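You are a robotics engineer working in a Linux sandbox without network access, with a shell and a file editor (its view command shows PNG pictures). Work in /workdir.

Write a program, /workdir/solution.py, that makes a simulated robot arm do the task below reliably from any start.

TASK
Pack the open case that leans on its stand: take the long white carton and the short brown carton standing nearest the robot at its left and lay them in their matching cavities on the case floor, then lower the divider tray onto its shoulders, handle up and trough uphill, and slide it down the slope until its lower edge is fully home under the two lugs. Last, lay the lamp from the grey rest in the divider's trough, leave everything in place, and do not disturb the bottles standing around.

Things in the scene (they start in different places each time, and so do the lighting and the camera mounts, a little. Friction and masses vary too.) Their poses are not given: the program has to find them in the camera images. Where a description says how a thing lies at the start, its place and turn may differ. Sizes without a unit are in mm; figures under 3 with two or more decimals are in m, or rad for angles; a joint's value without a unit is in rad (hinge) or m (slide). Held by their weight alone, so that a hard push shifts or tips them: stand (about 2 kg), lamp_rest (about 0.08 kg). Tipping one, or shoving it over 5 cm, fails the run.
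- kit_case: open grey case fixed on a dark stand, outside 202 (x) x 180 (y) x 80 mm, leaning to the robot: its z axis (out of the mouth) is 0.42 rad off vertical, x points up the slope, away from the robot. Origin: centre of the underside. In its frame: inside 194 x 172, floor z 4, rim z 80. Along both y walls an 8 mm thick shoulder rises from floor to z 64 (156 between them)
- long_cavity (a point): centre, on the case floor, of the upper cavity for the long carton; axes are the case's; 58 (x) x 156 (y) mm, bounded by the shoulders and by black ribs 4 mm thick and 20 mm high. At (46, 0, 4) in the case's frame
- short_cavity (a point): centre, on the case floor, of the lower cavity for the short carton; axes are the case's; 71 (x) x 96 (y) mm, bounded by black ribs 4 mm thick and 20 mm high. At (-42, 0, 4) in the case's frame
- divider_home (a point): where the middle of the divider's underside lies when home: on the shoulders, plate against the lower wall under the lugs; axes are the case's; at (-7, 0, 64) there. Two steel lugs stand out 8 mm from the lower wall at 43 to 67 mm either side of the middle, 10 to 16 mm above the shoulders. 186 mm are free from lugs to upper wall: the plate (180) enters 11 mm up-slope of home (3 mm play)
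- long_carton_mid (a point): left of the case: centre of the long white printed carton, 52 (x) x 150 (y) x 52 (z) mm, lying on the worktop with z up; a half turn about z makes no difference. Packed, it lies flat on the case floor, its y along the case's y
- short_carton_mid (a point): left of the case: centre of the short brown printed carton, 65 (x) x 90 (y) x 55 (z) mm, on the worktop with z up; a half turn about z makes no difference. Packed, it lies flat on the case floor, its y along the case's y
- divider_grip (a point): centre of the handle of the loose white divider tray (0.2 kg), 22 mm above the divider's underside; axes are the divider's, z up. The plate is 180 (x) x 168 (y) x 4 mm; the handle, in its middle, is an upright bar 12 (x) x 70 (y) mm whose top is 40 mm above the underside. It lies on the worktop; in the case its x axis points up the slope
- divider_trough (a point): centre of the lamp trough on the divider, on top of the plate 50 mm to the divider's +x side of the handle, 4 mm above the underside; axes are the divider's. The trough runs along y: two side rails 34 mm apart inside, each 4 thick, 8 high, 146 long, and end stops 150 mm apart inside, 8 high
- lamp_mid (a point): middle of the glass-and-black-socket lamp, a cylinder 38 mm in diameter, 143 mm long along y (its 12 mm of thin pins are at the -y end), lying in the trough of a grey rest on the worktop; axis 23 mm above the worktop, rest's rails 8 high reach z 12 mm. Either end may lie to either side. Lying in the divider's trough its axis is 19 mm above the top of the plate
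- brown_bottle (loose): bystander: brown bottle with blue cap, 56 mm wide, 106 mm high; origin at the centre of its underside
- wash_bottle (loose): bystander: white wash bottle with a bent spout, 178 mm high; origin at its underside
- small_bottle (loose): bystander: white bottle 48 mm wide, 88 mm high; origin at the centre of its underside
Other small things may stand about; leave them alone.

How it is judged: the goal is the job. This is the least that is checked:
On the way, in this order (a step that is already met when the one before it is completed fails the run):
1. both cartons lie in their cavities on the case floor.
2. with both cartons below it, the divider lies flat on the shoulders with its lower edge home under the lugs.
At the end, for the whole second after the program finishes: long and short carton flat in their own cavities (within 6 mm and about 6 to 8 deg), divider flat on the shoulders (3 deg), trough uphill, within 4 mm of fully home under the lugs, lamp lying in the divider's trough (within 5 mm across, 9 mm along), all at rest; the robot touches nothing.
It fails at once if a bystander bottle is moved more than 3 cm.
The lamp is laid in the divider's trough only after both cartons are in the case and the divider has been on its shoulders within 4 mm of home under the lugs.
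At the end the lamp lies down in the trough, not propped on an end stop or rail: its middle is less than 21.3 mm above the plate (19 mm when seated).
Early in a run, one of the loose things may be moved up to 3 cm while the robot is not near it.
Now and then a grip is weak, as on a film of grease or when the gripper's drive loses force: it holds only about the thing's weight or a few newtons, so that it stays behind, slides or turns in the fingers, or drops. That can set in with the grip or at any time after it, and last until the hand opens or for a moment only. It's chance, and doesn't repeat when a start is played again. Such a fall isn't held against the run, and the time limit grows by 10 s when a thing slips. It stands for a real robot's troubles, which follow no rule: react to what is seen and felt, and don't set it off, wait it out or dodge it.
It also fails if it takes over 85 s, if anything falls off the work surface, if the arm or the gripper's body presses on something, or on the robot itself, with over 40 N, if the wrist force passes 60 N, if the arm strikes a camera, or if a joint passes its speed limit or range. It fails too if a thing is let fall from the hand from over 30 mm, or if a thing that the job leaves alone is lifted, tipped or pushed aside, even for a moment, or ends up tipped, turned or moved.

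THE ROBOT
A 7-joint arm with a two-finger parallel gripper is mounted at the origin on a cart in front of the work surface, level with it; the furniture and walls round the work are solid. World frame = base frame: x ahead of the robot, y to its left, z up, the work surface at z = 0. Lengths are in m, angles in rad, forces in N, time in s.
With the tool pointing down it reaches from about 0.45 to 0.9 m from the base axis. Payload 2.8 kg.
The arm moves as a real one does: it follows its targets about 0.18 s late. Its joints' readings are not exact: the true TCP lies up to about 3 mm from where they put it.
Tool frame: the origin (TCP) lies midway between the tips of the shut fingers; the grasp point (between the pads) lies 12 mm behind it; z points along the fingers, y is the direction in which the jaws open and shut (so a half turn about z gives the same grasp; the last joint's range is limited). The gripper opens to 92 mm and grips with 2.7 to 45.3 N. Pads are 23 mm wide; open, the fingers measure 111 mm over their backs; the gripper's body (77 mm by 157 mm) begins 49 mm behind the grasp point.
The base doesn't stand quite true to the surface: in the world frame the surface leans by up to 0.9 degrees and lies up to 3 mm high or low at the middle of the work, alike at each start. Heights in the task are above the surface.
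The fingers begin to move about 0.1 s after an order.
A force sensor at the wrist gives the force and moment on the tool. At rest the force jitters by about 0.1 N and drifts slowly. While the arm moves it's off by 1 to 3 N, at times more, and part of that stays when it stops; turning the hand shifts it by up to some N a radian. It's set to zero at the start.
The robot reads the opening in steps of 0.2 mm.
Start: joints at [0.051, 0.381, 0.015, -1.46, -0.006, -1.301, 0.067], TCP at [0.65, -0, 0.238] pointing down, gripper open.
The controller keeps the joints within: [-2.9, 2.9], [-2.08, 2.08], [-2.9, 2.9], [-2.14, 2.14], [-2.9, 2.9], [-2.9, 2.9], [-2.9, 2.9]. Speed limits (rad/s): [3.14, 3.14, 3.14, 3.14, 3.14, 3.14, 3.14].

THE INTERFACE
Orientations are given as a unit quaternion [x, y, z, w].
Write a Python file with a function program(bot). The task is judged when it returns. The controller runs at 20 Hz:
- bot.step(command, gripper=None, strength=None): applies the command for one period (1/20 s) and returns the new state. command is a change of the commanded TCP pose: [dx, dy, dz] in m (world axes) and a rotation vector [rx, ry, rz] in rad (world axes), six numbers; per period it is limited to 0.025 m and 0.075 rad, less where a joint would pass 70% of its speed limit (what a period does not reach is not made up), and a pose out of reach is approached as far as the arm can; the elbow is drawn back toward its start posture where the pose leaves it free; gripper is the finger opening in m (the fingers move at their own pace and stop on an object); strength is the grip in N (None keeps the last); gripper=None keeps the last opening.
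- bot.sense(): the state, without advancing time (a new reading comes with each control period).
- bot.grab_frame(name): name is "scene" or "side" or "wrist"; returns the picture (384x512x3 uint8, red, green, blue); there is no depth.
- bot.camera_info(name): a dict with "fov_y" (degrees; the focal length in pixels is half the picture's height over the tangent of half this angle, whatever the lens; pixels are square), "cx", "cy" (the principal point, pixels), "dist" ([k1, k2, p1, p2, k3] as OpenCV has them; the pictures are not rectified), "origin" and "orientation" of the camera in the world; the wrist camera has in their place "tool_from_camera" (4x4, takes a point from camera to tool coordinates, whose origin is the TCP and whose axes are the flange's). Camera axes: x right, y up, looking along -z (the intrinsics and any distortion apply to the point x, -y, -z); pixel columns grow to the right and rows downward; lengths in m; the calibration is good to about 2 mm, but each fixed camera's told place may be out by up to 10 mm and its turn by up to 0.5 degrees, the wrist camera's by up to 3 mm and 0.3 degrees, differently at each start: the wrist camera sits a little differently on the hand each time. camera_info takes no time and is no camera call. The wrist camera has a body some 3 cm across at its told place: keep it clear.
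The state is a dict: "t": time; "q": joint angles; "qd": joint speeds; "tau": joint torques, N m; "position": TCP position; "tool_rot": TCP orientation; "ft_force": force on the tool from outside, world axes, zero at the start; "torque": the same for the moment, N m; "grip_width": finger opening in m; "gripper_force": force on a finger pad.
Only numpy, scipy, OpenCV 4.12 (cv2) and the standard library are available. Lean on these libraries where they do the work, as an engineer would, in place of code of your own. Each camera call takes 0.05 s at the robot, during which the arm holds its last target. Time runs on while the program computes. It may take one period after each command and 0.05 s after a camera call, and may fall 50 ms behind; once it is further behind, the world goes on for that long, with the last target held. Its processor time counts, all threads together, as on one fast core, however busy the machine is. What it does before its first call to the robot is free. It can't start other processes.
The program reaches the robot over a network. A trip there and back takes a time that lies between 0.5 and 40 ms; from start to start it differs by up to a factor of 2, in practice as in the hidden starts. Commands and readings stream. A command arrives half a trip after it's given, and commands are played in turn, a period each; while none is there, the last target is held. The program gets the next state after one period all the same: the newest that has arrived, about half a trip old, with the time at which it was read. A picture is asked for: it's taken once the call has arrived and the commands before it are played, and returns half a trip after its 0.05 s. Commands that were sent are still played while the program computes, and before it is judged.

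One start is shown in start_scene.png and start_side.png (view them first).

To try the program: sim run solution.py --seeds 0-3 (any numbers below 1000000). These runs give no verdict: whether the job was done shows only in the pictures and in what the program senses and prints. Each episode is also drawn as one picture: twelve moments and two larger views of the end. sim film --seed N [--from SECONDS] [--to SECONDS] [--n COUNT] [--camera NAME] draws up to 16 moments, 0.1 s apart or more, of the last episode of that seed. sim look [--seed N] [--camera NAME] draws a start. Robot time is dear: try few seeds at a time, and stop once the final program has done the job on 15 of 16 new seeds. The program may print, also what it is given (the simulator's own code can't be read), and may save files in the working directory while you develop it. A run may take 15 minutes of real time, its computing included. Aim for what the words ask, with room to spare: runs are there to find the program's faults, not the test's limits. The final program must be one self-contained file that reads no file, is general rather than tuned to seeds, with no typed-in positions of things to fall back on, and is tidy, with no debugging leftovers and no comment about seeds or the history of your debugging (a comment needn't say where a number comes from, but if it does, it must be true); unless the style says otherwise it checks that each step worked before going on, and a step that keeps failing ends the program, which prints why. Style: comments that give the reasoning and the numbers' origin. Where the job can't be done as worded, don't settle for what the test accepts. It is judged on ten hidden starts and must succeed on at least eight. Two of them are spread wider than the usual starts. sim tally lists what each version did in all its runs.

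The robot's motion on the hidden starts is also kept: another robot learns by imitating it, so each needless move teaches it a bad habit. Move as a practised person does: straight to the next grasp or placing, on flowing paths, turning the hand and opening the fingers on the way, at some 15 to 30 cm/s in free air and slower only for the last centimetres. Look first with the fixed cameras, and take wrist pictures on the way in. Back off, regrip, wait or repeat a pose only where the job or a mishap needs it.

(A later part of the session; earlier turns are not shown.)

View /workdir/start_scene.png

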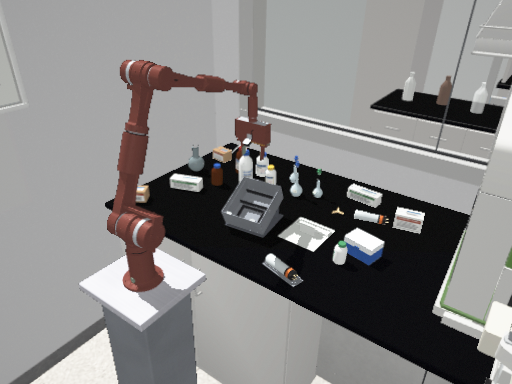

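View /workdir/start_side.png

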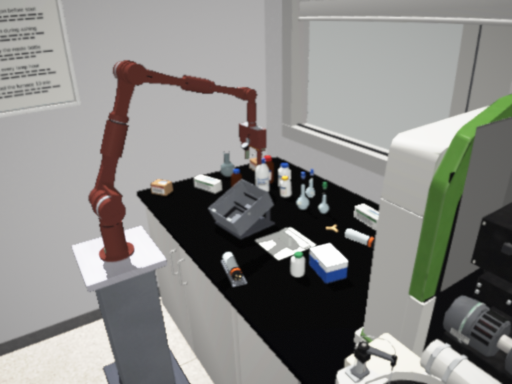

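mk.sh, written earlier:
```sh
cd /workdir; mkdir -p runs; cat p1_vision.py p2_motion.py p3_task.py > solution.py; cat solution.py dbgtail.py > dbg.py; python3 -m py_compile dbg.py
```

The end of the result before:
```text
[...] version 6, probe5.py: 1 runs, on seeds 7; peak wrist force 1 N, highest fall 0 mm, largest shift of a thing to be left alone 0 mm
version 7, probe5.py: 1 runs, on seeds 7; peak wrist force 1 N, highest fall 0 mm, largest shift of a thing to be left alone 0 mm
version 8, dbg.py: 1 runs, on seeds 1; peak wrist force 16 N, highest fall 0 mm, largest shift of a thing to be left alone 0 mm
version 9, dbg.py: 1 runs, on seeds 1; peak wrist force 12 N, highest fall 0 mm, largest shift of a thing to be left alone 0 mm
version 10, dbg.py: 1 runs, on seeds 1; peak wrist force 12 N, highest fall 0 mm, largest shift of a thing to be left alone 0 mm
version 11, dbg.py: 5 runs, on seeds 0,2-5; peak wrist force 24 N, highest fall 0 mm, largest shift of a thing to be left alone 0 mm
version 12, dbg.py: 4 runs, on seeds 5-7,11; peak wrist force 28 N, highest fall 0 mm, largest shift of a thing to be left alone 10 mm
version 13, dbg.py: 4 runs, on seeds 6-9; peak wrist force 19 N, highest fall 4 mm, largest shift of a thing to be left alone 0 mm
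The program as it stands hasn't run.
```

```bash
cd /workdir && python3 an.py 15 8 28; cat t2.py | head -50; ls d runs
```

View /workdir/pics/a.png

```text
7 8.5  | long hand [0.1 1.9 1.1] [-0.1  0.8 -0.2] a0.97 s0.37 | case w [588.4  -2.5  58.9] [  6.  -23.3   0.1] a0.94 s0.58
8 11.6  | case w [588.   -3.5  61.5] [  6.4 -23.3   0.1] a0.88 s0.56 | long incase [43.  -1.3 30.3] [-0.  -0.1 -0. ] a1.00 s0.82
9 13.6  | short w [603.  397.2  30. ] [-1.5  0.7 -0.3] a0.22 s1.00
10 13.9  | short w [543.1 429.7  30.9] [ 4.7  0.7 -0.2] a0.33 s1.00
11 14.8  | short w [535.3 438.9  30.6] [-89.3  -0.2  -0.7] a0.22 s1.00
12 16.0  | short w [545.3 395.   32.4] [-0.3  0.6 -0.4] a1.00 s1.00
13 16.9  | short w [547.1 395.3  30.7] [-0.1  0.4 -0.3] a1.00 s1.00
14 17.2  | short w [544.9 394.4  35.9] [-0.4  0.6 -0.2] a0.83 s1.00
15 18.0  | short w [556.3 369.2  30.6] [-90.   -0.2  -0.7] a0.36 s1.00
17 19.4  | short w [544.2 415.8  33.2] [ 0.9  0.7 -0.2] a0.32 s1.00
18 19.6  | short w [544.4 426.3  33.5] [ 0.4  0.7 -0.3] a0.28 s1.00
19 20.5  | short w [557.1 436.5  30.4] [88.6  0.4  0.6] a0.22 s1.00
20 21.5  | short w [545.2 395.1  32.4] [-0.2  0.6 -0.4] a1.00 s1.00
21 22.3  | short w [548.1 397.2  29.7] [-0.1  0.4 -0.3] a1.00 s1.00
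22 22.7  | short w [545.1 394.3  35.7] [-0.2  0.6 -0.2] a0.89 s1.00
23 24.8  | short hand [-1.5  2.1  5.3] [ 0.   0.5 -0. ] a0.82 s0.50
24 26.3  | case w [589.1  -3.6  59.4] [  6.4 -23.4  -0.1] a0.70 s0.40
25 26.8  | short hand [-1.7  2.   5.2] [ 0.   0.5 -0. ] a1.00 s0.51 | case w [589.4  -3.8  59.2] [  6.4 -23.4  -0. ] a0.73 s0.50
5.1167 press None [-222.   429.7   70.2]
10.75 press [-4.   0.9  5.1] [46.6  0.6 34.2]
23.8083 press None [ -8.8 399.7 -25.3]
29.15 press [-7.1  0.6  8.4] [-40.9   0.4  30. ]
33.125 press None [-119.3 -321.4    7.7]
37.65 press [-5.2 -0.1  7.5] [ 5.2  0.3 63. ]
39.0 press [3.9 0.3 2.2] [-7.4  0.6 66.4]
43.0833 press None [-256.9 -205.8   72.3]
46.9167 press [-3.4  0.2  5.4] [41.8  1.4 86.1]
exec(open('p1_vision.py').read());exec(open('things.txt').read())
import pickle
cv2.setNumThreads(1)
np.set_printoptions(precision=3,suppress=True,linewidth=200)
def sv(n,im): cv2.imwrite('pics/'+n+'.png',im[...,::-1])
def tool_pose(s): return frame(s['position'], Rot.from_quat(s['tool_rot']).as_matrix())
def draw(view, items, z=1):
    im = cv2.resize((view.rgb*(.6+.4*view.free[...,None])).astype('u1'), None, fx=z, fy=z, interpolation=cv2.INTER_CUBIC)
    for sh, T in items:
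        if T is None: continue
        _,uv,_,s=view.edge_points(sh, T)
        for u in uv[s]: cv2.circle(im, tuple(((u + .5) * z - .5).round().astype(int)), 1 if z>1 else 0, (0, 255, 0), -1)
    return im
def show(m): return 'none' if m.pose is None else '%s %5.2f a%.2f s%.2f'%(m.pose[:2,3],heading(m.pose),m.agree,m.seen)
if __name__=='__main__':
  TH=make_things();o=[]
  for i in range(12):
    d=pickle.load(open(f'd/start{i}.pkl','rb'));print('seed',i)
    for v in (View(*d['scene']),View(*d['side']),View(*d['wrist'],tool_pose(d['s']),.0915)):
        t=time.process_time()
        c=find_case_afar(v) if v.tool is None else find_case_near(v,c0.pose)
        if v.tool is None and v.eye[0]<-.5: c0=c
        tc=time.process_time()-t;cy=c.pose[1,3];it=[(CASE,c.pose)];s=show(c)
        for k,th in enumerate(TH):
            m=find_on_worktop(v,th,(.26,.75,cy+.1,.52) if k<2 else (.26,.72,-.55,cy-.08),it[:1]);it.append((th.shape,m.pose));s+=' | '+show(m)
        print(s,'%.2f %.2f'%(tc,time.process_time()-t), '' if v.tool is None else (np.array(find_bottles(v)).round(3).tolist(),it[3][1] is not None and round(float(trough_side(v,it[3][1])),3)))
        if c is c0:o.append(draw(v,it,2)[250:620,200:850])
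  sv('a',np.vstack([np.hstack(o[i*3:i*3+3]) for i in range(4)]))
d:
lim.pkl
sp.pkl
start0.pkl
start1.pkl
start10.pkl
start11.pkl
start2.pkl
start3.pkl
start4.pkl
start5.pkl
start6.pkl
start7.pkl
start8.pkl
start9.pkl
sv0.pkl
sv1.pkl
sv2.pkl
sv3.pkl
touch.pkl

runs:
0.pkl
1.pkl
10.pkl
11.pkl
12.pkl
13.pkl
14.pkl
15.pkl
2.pkl
3.pkl
4.pkl
5.pkl
6.pkl
7.pkl
8.pkl
9.pkl
```

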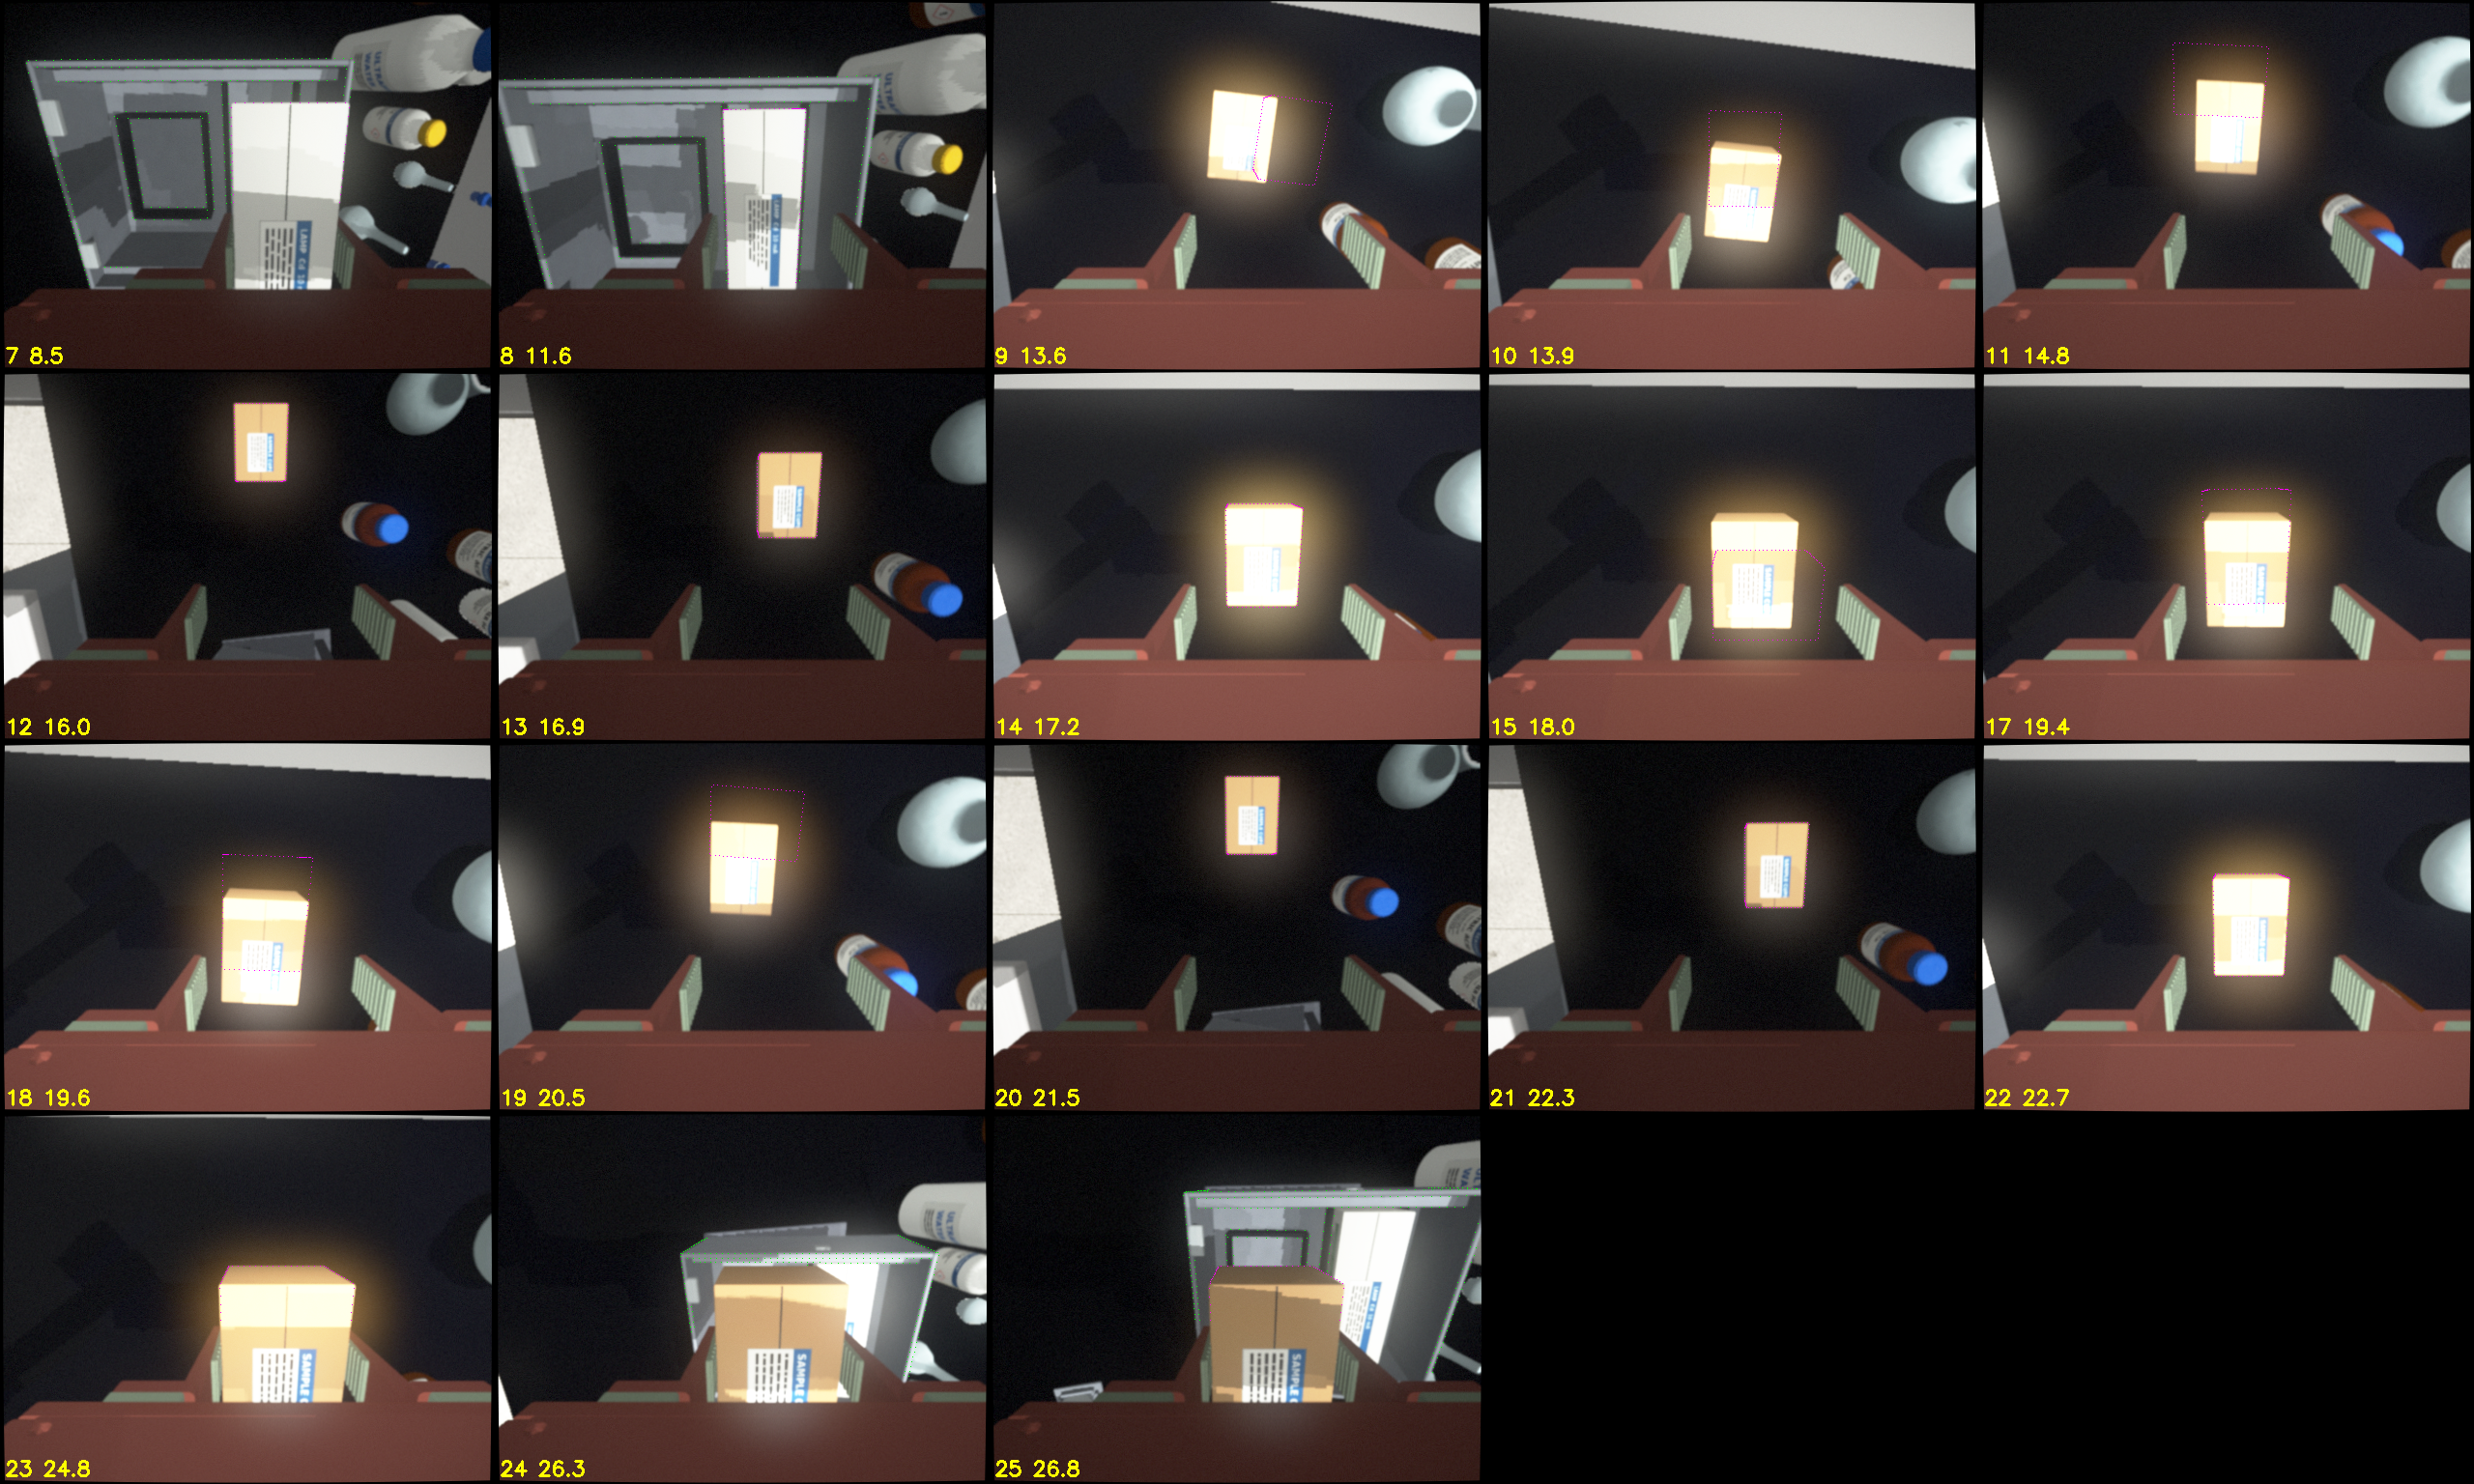

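```bash
cd /workdir && cat > sag.py <<'E'
import pickle,sys,numpy as np,os
for k in (map(int,sys.argv[1:]) if len(sys.argv)>1 else range(len(os.listdir('runs')))):
    L=pickle.load(open(f'runs/{k}.pkl','rb'));S=L['steps'];o={}
    seg=[];last=None
    for s in S:
        if s[3]!=last: seg.append([s[3],[]]);last=s[3]
        if seg: seg[-1][1].append(s[0])
    print(k,'%.1f'%S[-1][0]['t'],' | '.join('%s %.1f f %.0f-%.0f w %.1f-%.1f'%(n[:5],st[0]['t'],min(x['gripper_force'] for x in st),max(x['gripper_force'] for x in st),min(x['grip_width'] for x in st)*1e3,max(x['grip_width'] for x in st)*1e3) for n,st in seg if n))
E
python3 sag.py
```

```text
0 27.0 long  4.1 f 22-22 w 51.9-51.9 | short 11.9 f 22-22 w 64.9-64.9 | divid 20.4 f 32-32 w 11.8-11.8
1 24.6 long  4.0 f 22-22 w 51.9-51.9 | short 12.2 f 22-22 w 64.9-64.9 | divid 20.6 f 32-32 w 11.8-11.8
2 31.6 long  3.9 f 22-22 w 51.9-51.9 | short 12.1 f 22-22 w 64.9-64.9 | divid 20.2 f 32-32 w 11.8-11.8 | lamp 29.2 f 22-22 w 35.7-35.7
3 35.0 long  4.3 f 22-22 w 51.9-51.9 | short 13.3 f 22-22 w 64.9-64.9 | divid 22.0 f 32-32 w 11.8-11.8 | lamp 31.1 f 18-22 w 35.5-35.7
4 13.8 long  4.0 f 22-22 w 51.9-51.9
5 33.1 long  4.4 f 22-22 w 51.9-51.9 | short 12.6 f 22-22 w 64.9-64.9 | divid 20.3 f 32-32 w 11.8-11.8 | lamp 29.0 f 22-22 w 35.8-35.8
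6 35.7 long  3.4 f 18-22 w 51.9-51.9 | short 11.0 f 22-22 w 64.9-64.9 | divid 18.4 f 31-32 w 11.8-11.8 | lamp 27.3 f 22-22 w 35.7-35.8
7 42.1 long  3.9 f 22-22 w 51.9-51.9 | short 13.9 f 22-22 w 64.9-64.9 | divid 23.2 f 32-32 w 11.8-11.8 | lamp 34.4 f 22-22 w 35.7-35.7
8 40.0 long  4.4 f 34-34 w 51.7-51.7 | short 17.1 f 14-34 w 64.7-64.9 | divid 25.9 f 36-36 w 11.8-11.8 | lamp 35.2 f 24-24 w 35.8-35.8
9 50.0 long  4.6 f 34-34 w 51.7-51.7 | short 13.1 f 13-45 w 64.6-64.9 | divid 21.0 f 36-36 w 11.8-11.8 | lamp 30.7 f 24-24 w 35.7-35.7 | lamp 44.7 f 24-24 w 35.7-35.7
10 81.8 long  5.0 f 34-34 w 51.7-51.7 | short 15.1 f 34-34 w 64.7-64.7 | divid 24.6 f 36-36 w 11.8-11.8 | lamp 34.7 f 24-24 w 35.7-35.7 | lamp 47.4 f 24-24 w 35.7-35.7 | lamp 60.9 f 24-24 w 35.7-35.7 | lamp 74.3 f 24-24 w 35.5-35.5
11 40.2 long  4.7 f 34-34 w 51.7-51.7 | short 17.7 f 34-34 w 64.7-64.7 | divid 26.2 f 36-36 w 11.8-11.8 | lamp 36.0 f 24-24 w 35.7-35.7
12 37.4 long  4.6 f 34-34 w 51.7-51.7 | short 13.4 f 34-34 w 64.7-64.7 | divid 22.0 f 36-36 w 11.8-11.8 | lamp 32.0 f 24-24 w 35.7-35.7
13 36.2 long  4.0 f 34-34 w 51.7-51.7 | short 12.5 f 34-34 w 64.7-64.7 | divid 21.4 f 36-36 w 11.8-11.8 | lamp 31.4 f 24-24 w 35.7-35.7
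14 43.5 long  5.0 f 34-34 w 51.7-51.7 | short 15.3 f 34-34 w 64.7-64.7 | divid 25.3 f 0-36 w 6.6-11.8 | divid 28.6 f 36-36 w 11.8-11.8 | lamp 39.0 f 24-24 w 35.7-35.7
15 48.0 long  5.5 f 25-45 w 51.7-51.9 | short 24.2 f 34-34 w 64.7-64.7 | divid 33.5 f 36-36 w 11.8-11.8 | lamp 43.5 f 24-24 w 35.8-35.8
```

```bash
cd /workdir && cat > sag2.py <<'E'
import pickle,sys,numpy as np
np.set_printoptions(precision=1,suppress=True,linewidth=200)
L=pickle.load(open(f'runs/{sys.argv[1]}.pkl','rb'))
for s in L['steps']:
    x=s[0]
    if float(sys.argv[2])<x['t']<float(sys.argv[3]):print('%.2f'%x['t'],np.array(x['position'])*1e3,'gf %.1f w %.1f'%(x['gripper_force'],x['grip_width']*1e3),np.array(x['ft_force']),s[3])
E
python3 sag2.py 14 24.9 26.6; for k in 8 9 15 3 6; do python3 - <<E
import pickle
L=pickle.load(open('runs/$k.pkl','rb'));last=None
for s in L['steps']:
    x=s[0]
    if s[3] and (last is None or abs(x['gripper_force']-last)>1.5):print($k,'%.2f'%x['t'],s[3],'%.1f'%x['gripper_force'],'z%.0f'%(x['position'][2]*1e3),end=' ; ');last=x['gripper_force']
print()
E
done
```

```text
24.95 [ 575.  -383.4   20.9] gf 0.0 w 33.9 [ 0.1 -0.1  0.4] None
25.00 [ 574.9 -383.1   20.2] gf 0.0 w 33.9 [-0.1 -0.   0.2] None
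25.05 [ 575.  -383.1   20.1] gf 0.0 w 32.2 [-0.4 -0.3  0.2] None
25.10 [ 575.2 -383.1   20.4] gf 0.0 w 23.7 [-0.3 -0.2  0.4] None
25.15 [ 575.1 -383.2   20.7] gf 0.2 w 12.2 [-1.9  0.1  0.6] None
25.20 [ 575.4 -383.1   21. ] gf 36.0 w 11.8 [-0.  -0.1 -1.2] None
25.25 [ 575.3 -382.9   21. ] gf 36.0 w 11.8 [-0.3  0.1 -1.1] None
25.30 [ 575.2 -382.8   21.1] gf 36.0 w 11.8 [-0.4 -0.  -1.5] divider
25.35 [ 575.1 -382.8   21.3] gf 36.0 w 11.8 [-0.2  0.2 -1.5] divider
25.40 [ 575.2 -382.9   21.9] gf 21.9 w 11.8 [-0.2 -0.1 -1.6] divider
25.45 [ 575.4 -383.    23.4] gf 20.0 w 11.8 [ 0.1 -0.2 -1.6] divider
25.50 [ 575.  -382.9   26.2] gf 19.8 w 11.8 [-0.2 -0.1 -2. ] divider
25.55 [ 574.2 -382.6   30.4] gf 19.8 w 11.8 [-0.3 -0.6 -2.1] divider
25.60 [ 573.3 -382.3   36.5] gf 19.8 w 11.8 [-0.6 -0.3 -2.8] divider
25.65 [ 573.4 -382.5   45. ] gf 19.8 w 11.8 [-0.6 -0.7 -2.2] divider
25.70 [ 573.9 -382.6   55.6] gf 19.8 w 11.7 [ 0.  -0.1 -1.8] divider
25.75 [ 574.1 -382.4   67.7] gf 0.0 w 6.6 [-0.9 -0.1 -0.7] divider
25.80 [ 574.3 -382.2   81.3] gf 0.0 w 2.3 [-0.1  0.7  0.1] None
25.85 [ 573.6 -381.4   95.7] gf 0.0 w 0.9 [-0.5 -0.4 -1. ] None
25.90 [ 572.8 -379.   111.7] gf 0.0 w 0.5 [-0.7  0.  -0.9] None
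25.95 [ 572.5 -375.4  128.9] gf 0.0 w 2.3 [-1.1  0.1 -0.2] None
26.00 [ 572.2 -371.5  145. ] gf 0.0 w 10.8 [-0.   0.1 -0.2] None
26.05 [ 571.7 -367.8  158.7] gf 0.0 w 22.3 [-0.3  0.8  1.1] None
26.10 [ 571.4 -364.3  169. ] gf 0.0 w 29.9 [-0.3 -0.9  1.4] None
26.23 [ 570.5 -359.7  180.3] gf 0.0 w 33.8 [-0.7  0.2 -0. ] None
26.28 [ 570.2 -359.2  181.5] gf 0.0 w 33.9 [-1.1  0.1 -0. ] None
26.33 [ 570.1 -358.9  182.1] gf 0.0 w 33.9 [-0.7  0.4  0. ] None
26.38 [ 570.1 -358.8  182.5] gf 0.0 w 33.9 [-0.5  0.3  0.2] None
26.43 [ 570.1 -358.9  182.9] gf 0.0 w 33.9 [-0.3  0.3  0. ] None
26.48 [ 570.1 -359.2  183.3] gf 0.0 w 33.9 [-0.3  0.2 -0. ] None
8 4.43 long carton 34.0 z32 ; 8 18.83 short carton 14.3 z172 ; 8 25.88 divider 36.0 z18 ; 8 35.17 lamp 23.9 z23 ; 
9 4.58 long carton 34.0 z33 ; 9 15.24 short carton 25.5 z156 ; 9 15.29 short carton 13.7 z156 ; 9 15.39 short carton 45.1 z154 ; 9 21.04 divider 35.9 z18 ; 9 30.73 lamp 23.9 z24 ; 
15 5.52 long carton 34.0 z33 ; 15 5.62 long carton 27.2 z34 ; 15 5.67 long carton 25.5 z35 ; 15 10.05 long carton 45.0 z133 ; 15 24.21 short carton 34.0 z35 ; 15 33.52 divider 35.9 z20 ; 15 43.48 lamp 23.9 z24 ; 
3 4.29 long carton 22.0 z31 ; 3 21.99 divider 32.0 z20 ; 3 31.07 lamp 22.0 z24 ; 3 32.29 lamp 17.6 z184 ; 3 32.34 lamp 22.0 z184 ; 
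6 3.44 long carton 22.0 z31 ; 6 4.31 long carton 18.0 z190 ; 6 11.01 short carton 22.0 z36 ; 6 18.38 divider 32.0 z19 ; 6 27.34 lamp 22.0 z24 ;
```

```bash
cd /workdir && python3 - <<'E'
import re
def sub(f,a,b,n=1):
    s=open(f).read();assert s.count(a)>=1,(f,a);open(f,'w').write(s.replace(a,b))
v='p1_vision.py';t='p3_task.py'
sub(v,'''    def __init__(self, boxes, tint=GREY):
        self.tint = tint  # the mix of red, green and blue in which it stands out
''','''    def __init__(self, boxes, tint_on_white=GREY):
        self.tint_on_white = tint_on_white
        self.behind = "black"  # the worktop; "white" stands for the case and what is in it
''')
sub(v,'''    def add_edge(self, a, b, face1''','''    @property
    def tint(self):
        """The mix of red, green and blue in which it stands out. Against black that is plain
        brightness, as the camera then exposes for so long that colours wash out."""
        return self.tint_on_white if self.behind == "white" else GREY

    def add_edge(self, a, b, face1''')
sub(v,'''def carton_shape(size, tint):
    box = (-np.array(size) / 2, np.array(size) / 2)
    shape = Blocks([box], tint)''','''def carton_shape(size, tint_on_white):
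    box = (-np.array(size) / 2, np.array(size) / 2)
    shape = Blocks([box], tint_on_white)''')
sub(t,'''        best = Match()
        for view in views:
            best = best_of([best, find_on_worktop(view, thing, zone, self.in_the_way())])
            if best.merit > 0.93:
                break
        return best
''','''        """Find a thing on the worktop. A lamp that has been lifted may have fallen beside its rest."""
        grounds = [("black", thing.rest)]
        if thing is self.lamp:
            grounds = [("rest", 0.023)] + [("black", 0.019)] * (thing.spot is not None)
        best, best_ground = Match(), grounds[0]
        for view, ground in product(views, grounds):
            thing.shape.behind, thing.rest = ground
            match = find_on_worktop(view, thing, zone, self.in_the_way())
            if match.merit > best.merit:
                best, best_ground = match, ground
            if best.merit > 0.93:
                break
        thing.shape.behind, thing.rest = best_ground
        return best
''')
sub(v,'from dataclasses import dataclass, replace\n','from dataclasses import dataclass, replace\nfrom itertools import product\n')
sub(t,'''            for behind in ("rest", "black") if thing is self.lamp else (None,):
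                if behind:
                    thing.shape.behind, thing.rest = behind, 0.023 if behind == "rest" else 0.019
                match = self.spot(thing, [view], zone)
                if match.merit > 0.8:
                    self.take_pose(thing, match, view if camera == "wrist" else None)
                    return True
''','''            match = self.spot(thing, [view], zone)
            if match.merit > 0.8:
                self.take_pose(thing, match, view if camera == "wrist" else None)
                return True
''')
sub(t,'''        if thing is self.lamp:
            thing.shape.behind = "white"
        match = find_astray''','''        thing.shape.behind = "white"
        match = find_astray''')
sub(t,'''        thing.shape.behind = "black"
        self.carry(thing, way_in)
        self.lower(thing, way_in, slack=0.004)
        thing.shape.behind = "white"
''','''        self.carry(thing, way_in)
        self.lower(thing, way_in, slack=0.004)
''')
sub(t,'''            change = self.measure_in_hand(arm.look(), thing, first=True)
            if change is None''','''            thing.shape.behind = "black"
            change = self.measure_in_hand(arm.look(), thing, first=True)
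            thing.shape.behind = "white"
            if change is None''')
E
sh mk.sh
cat > t4.py <<'E'
exec(open('solution.py').read())
import pickle,sys
np.set_printoptions(precision=1,suppress=True,linewidth=200)
TH=make_things();th=TH[1]
def mk(v):
    t,cam,rgb,tool,w,info=v;info=dict(info);info['dist']=np.zeros(5)
    return View(rgb,info,tool,w)
for k in (15,14,13,12,11,10,9):
    L=pickle.load(open(f'runs/{k}.pkl','rb'))
    ks=sorted({f[0] for f in L['fits'] if f[1]=='short'})
    good=[f for f in L['fits'] if f[1]=='short' and f[3]>.95 and f[2][2,3]<.04 and L['views'][f[0]][1]=='wrist'][-1][2]
    for i in ks:
        v=mk(L['views'][i])
        if v.tool is None or i<3:
            m=find_on_worktop(v,th,(.26,.73,.1,.52),[]);print(k,i,L['views'][i][1],None if m.pose is None else m.pose[:3,3]*1e3,round(m.agree,2),end=' ; ')
        elif L['views'][i][4]>.085:
            th.pose=nudged(good,np.array([.02,-.015,0,0,0,.1]));m=find_again(v,th,[]);m2=find_on_worktop(v,th,(.26,.73,.1,.52),[])
            print(k,i,None if m.pose is None else m.pose[:3,3]*1e3,round(m.agree,2),round(m2.agree,2),end=' ; ')
    print()
E
python3 t4.py
```

```text
15 0 scene [553.5 413.   30.5] 1.0 ; 15 9 [544.8 396.1  34.2] 1.0 0.5 ; 15 10 [544.7 394.4  32. ] 1.0 1.0 ; 15 11 [545.8 393.8  34.5] 1.0 1.0 ; 15 12 [545.2 395.2  31.6] 1.0 1.0 ; 15 13 [547.  395.1  30.3] 0.77 0.77 ; 15 14 [545.  393.9  32.6] 1.0 0.87 ; 15 15 [544.8 393.6  31.9] 1.0 1.0 ; 15 16 scene [553.2 413.   30.5] 1.0 ; 15 17 [544.9 393.6  32. ] 1.0 1.0 ; 15 18 [544.8 394.3  32. ] 1.0 1.0 ; 15 19 [546.2 391.7  35.8] 1.0 1.0 ; 15 20 [545.2 395.2  31.6] 1.0 1.0 ; 15 21 [548.1 397.1  28.8] 0.9 0.89 ; 15 22 [545.1 393.8  32.6] 1.0 1.0 ; 
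14 0 scene [404.8 427.3  32. ] 1.0 ; 14 1 wrist [437.5 339.   32.2] 0.29 ; 14 2 side [399.4 433.4  32.7] 0.92 ; 14 9 [410.6 436.1  33.5] 1.0 1.0 ; 14 10 [410.2 436.1  32.4] 0.97 0.95 ; 
13 0 scene [623.2 304.8  30.1] 1.0 ; 13 9 [613.6 313.6  33.8] 1.0 1.0 ; 13 10 [612.7 312.7  31.6] 1.0 1.0 ; 
12 0 scene [612.2 270.3  30.3] 0.69 ; 12 1 wrist [619.3 243.4  30.9] 0.75 ; 12 9 [619.1 244.   32.9] 1.0 1.0 ; 12 10 [618.1 243.9  32.8] 1.0 1.0 ; 
11 0 scene [507.3 321.8  30.9] 0.68 ; 11 1 wrist [536.9 334.9  29.9] 1.0 ; 11 9 [535.4 341.9  31.3] 0.76 0.76 ; 11 10 [535.2 338.2  33.3] 1.0 1.0 ; 11 11 [535.2 336.4  31.2] 1.0 1.0 ; 11 12 [533.3 337.1  31.7] 0.9 0.93 ; 11 13 [536.4 337.3  30.8] 0.95 0.96 ; 11 14 [535.4 337.4  30.9] 1.0 1.0 ; 11 15 [535.1 336.9  30.9] 1.0 1.0 ; 11 16 scene [505.8 319.8  31.7] 0.76 ; 11 17 [535.  336.7  30.8] 1.0 1.0 ; 11 18 [534.  336.5  31.9] 1.0 1.0 ; 
10 0 scene [404.8 427.3  32. ] 1.0 ; 10 1 wrist [437.5 339.   32.2] 0.29 ; 10 2 side [399.4 433.4  32.7] 0.92 ; 10 9 [410.5 436.   33.6] 1.0 1.0 ; 10 10 [410.3 436.1  32.2] 0.95 0.95 ; 
9 0 scene [612.2 270.3  30.3] 0.69 ; 9 1 wrist [619.3 243.4  30.9] 0.75 ; 9 9 [619.1 243.9  32.9] 1.0 1.0 ; 9 10 [618.2 243.9  32.7] 1.0 1.0 ;
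```

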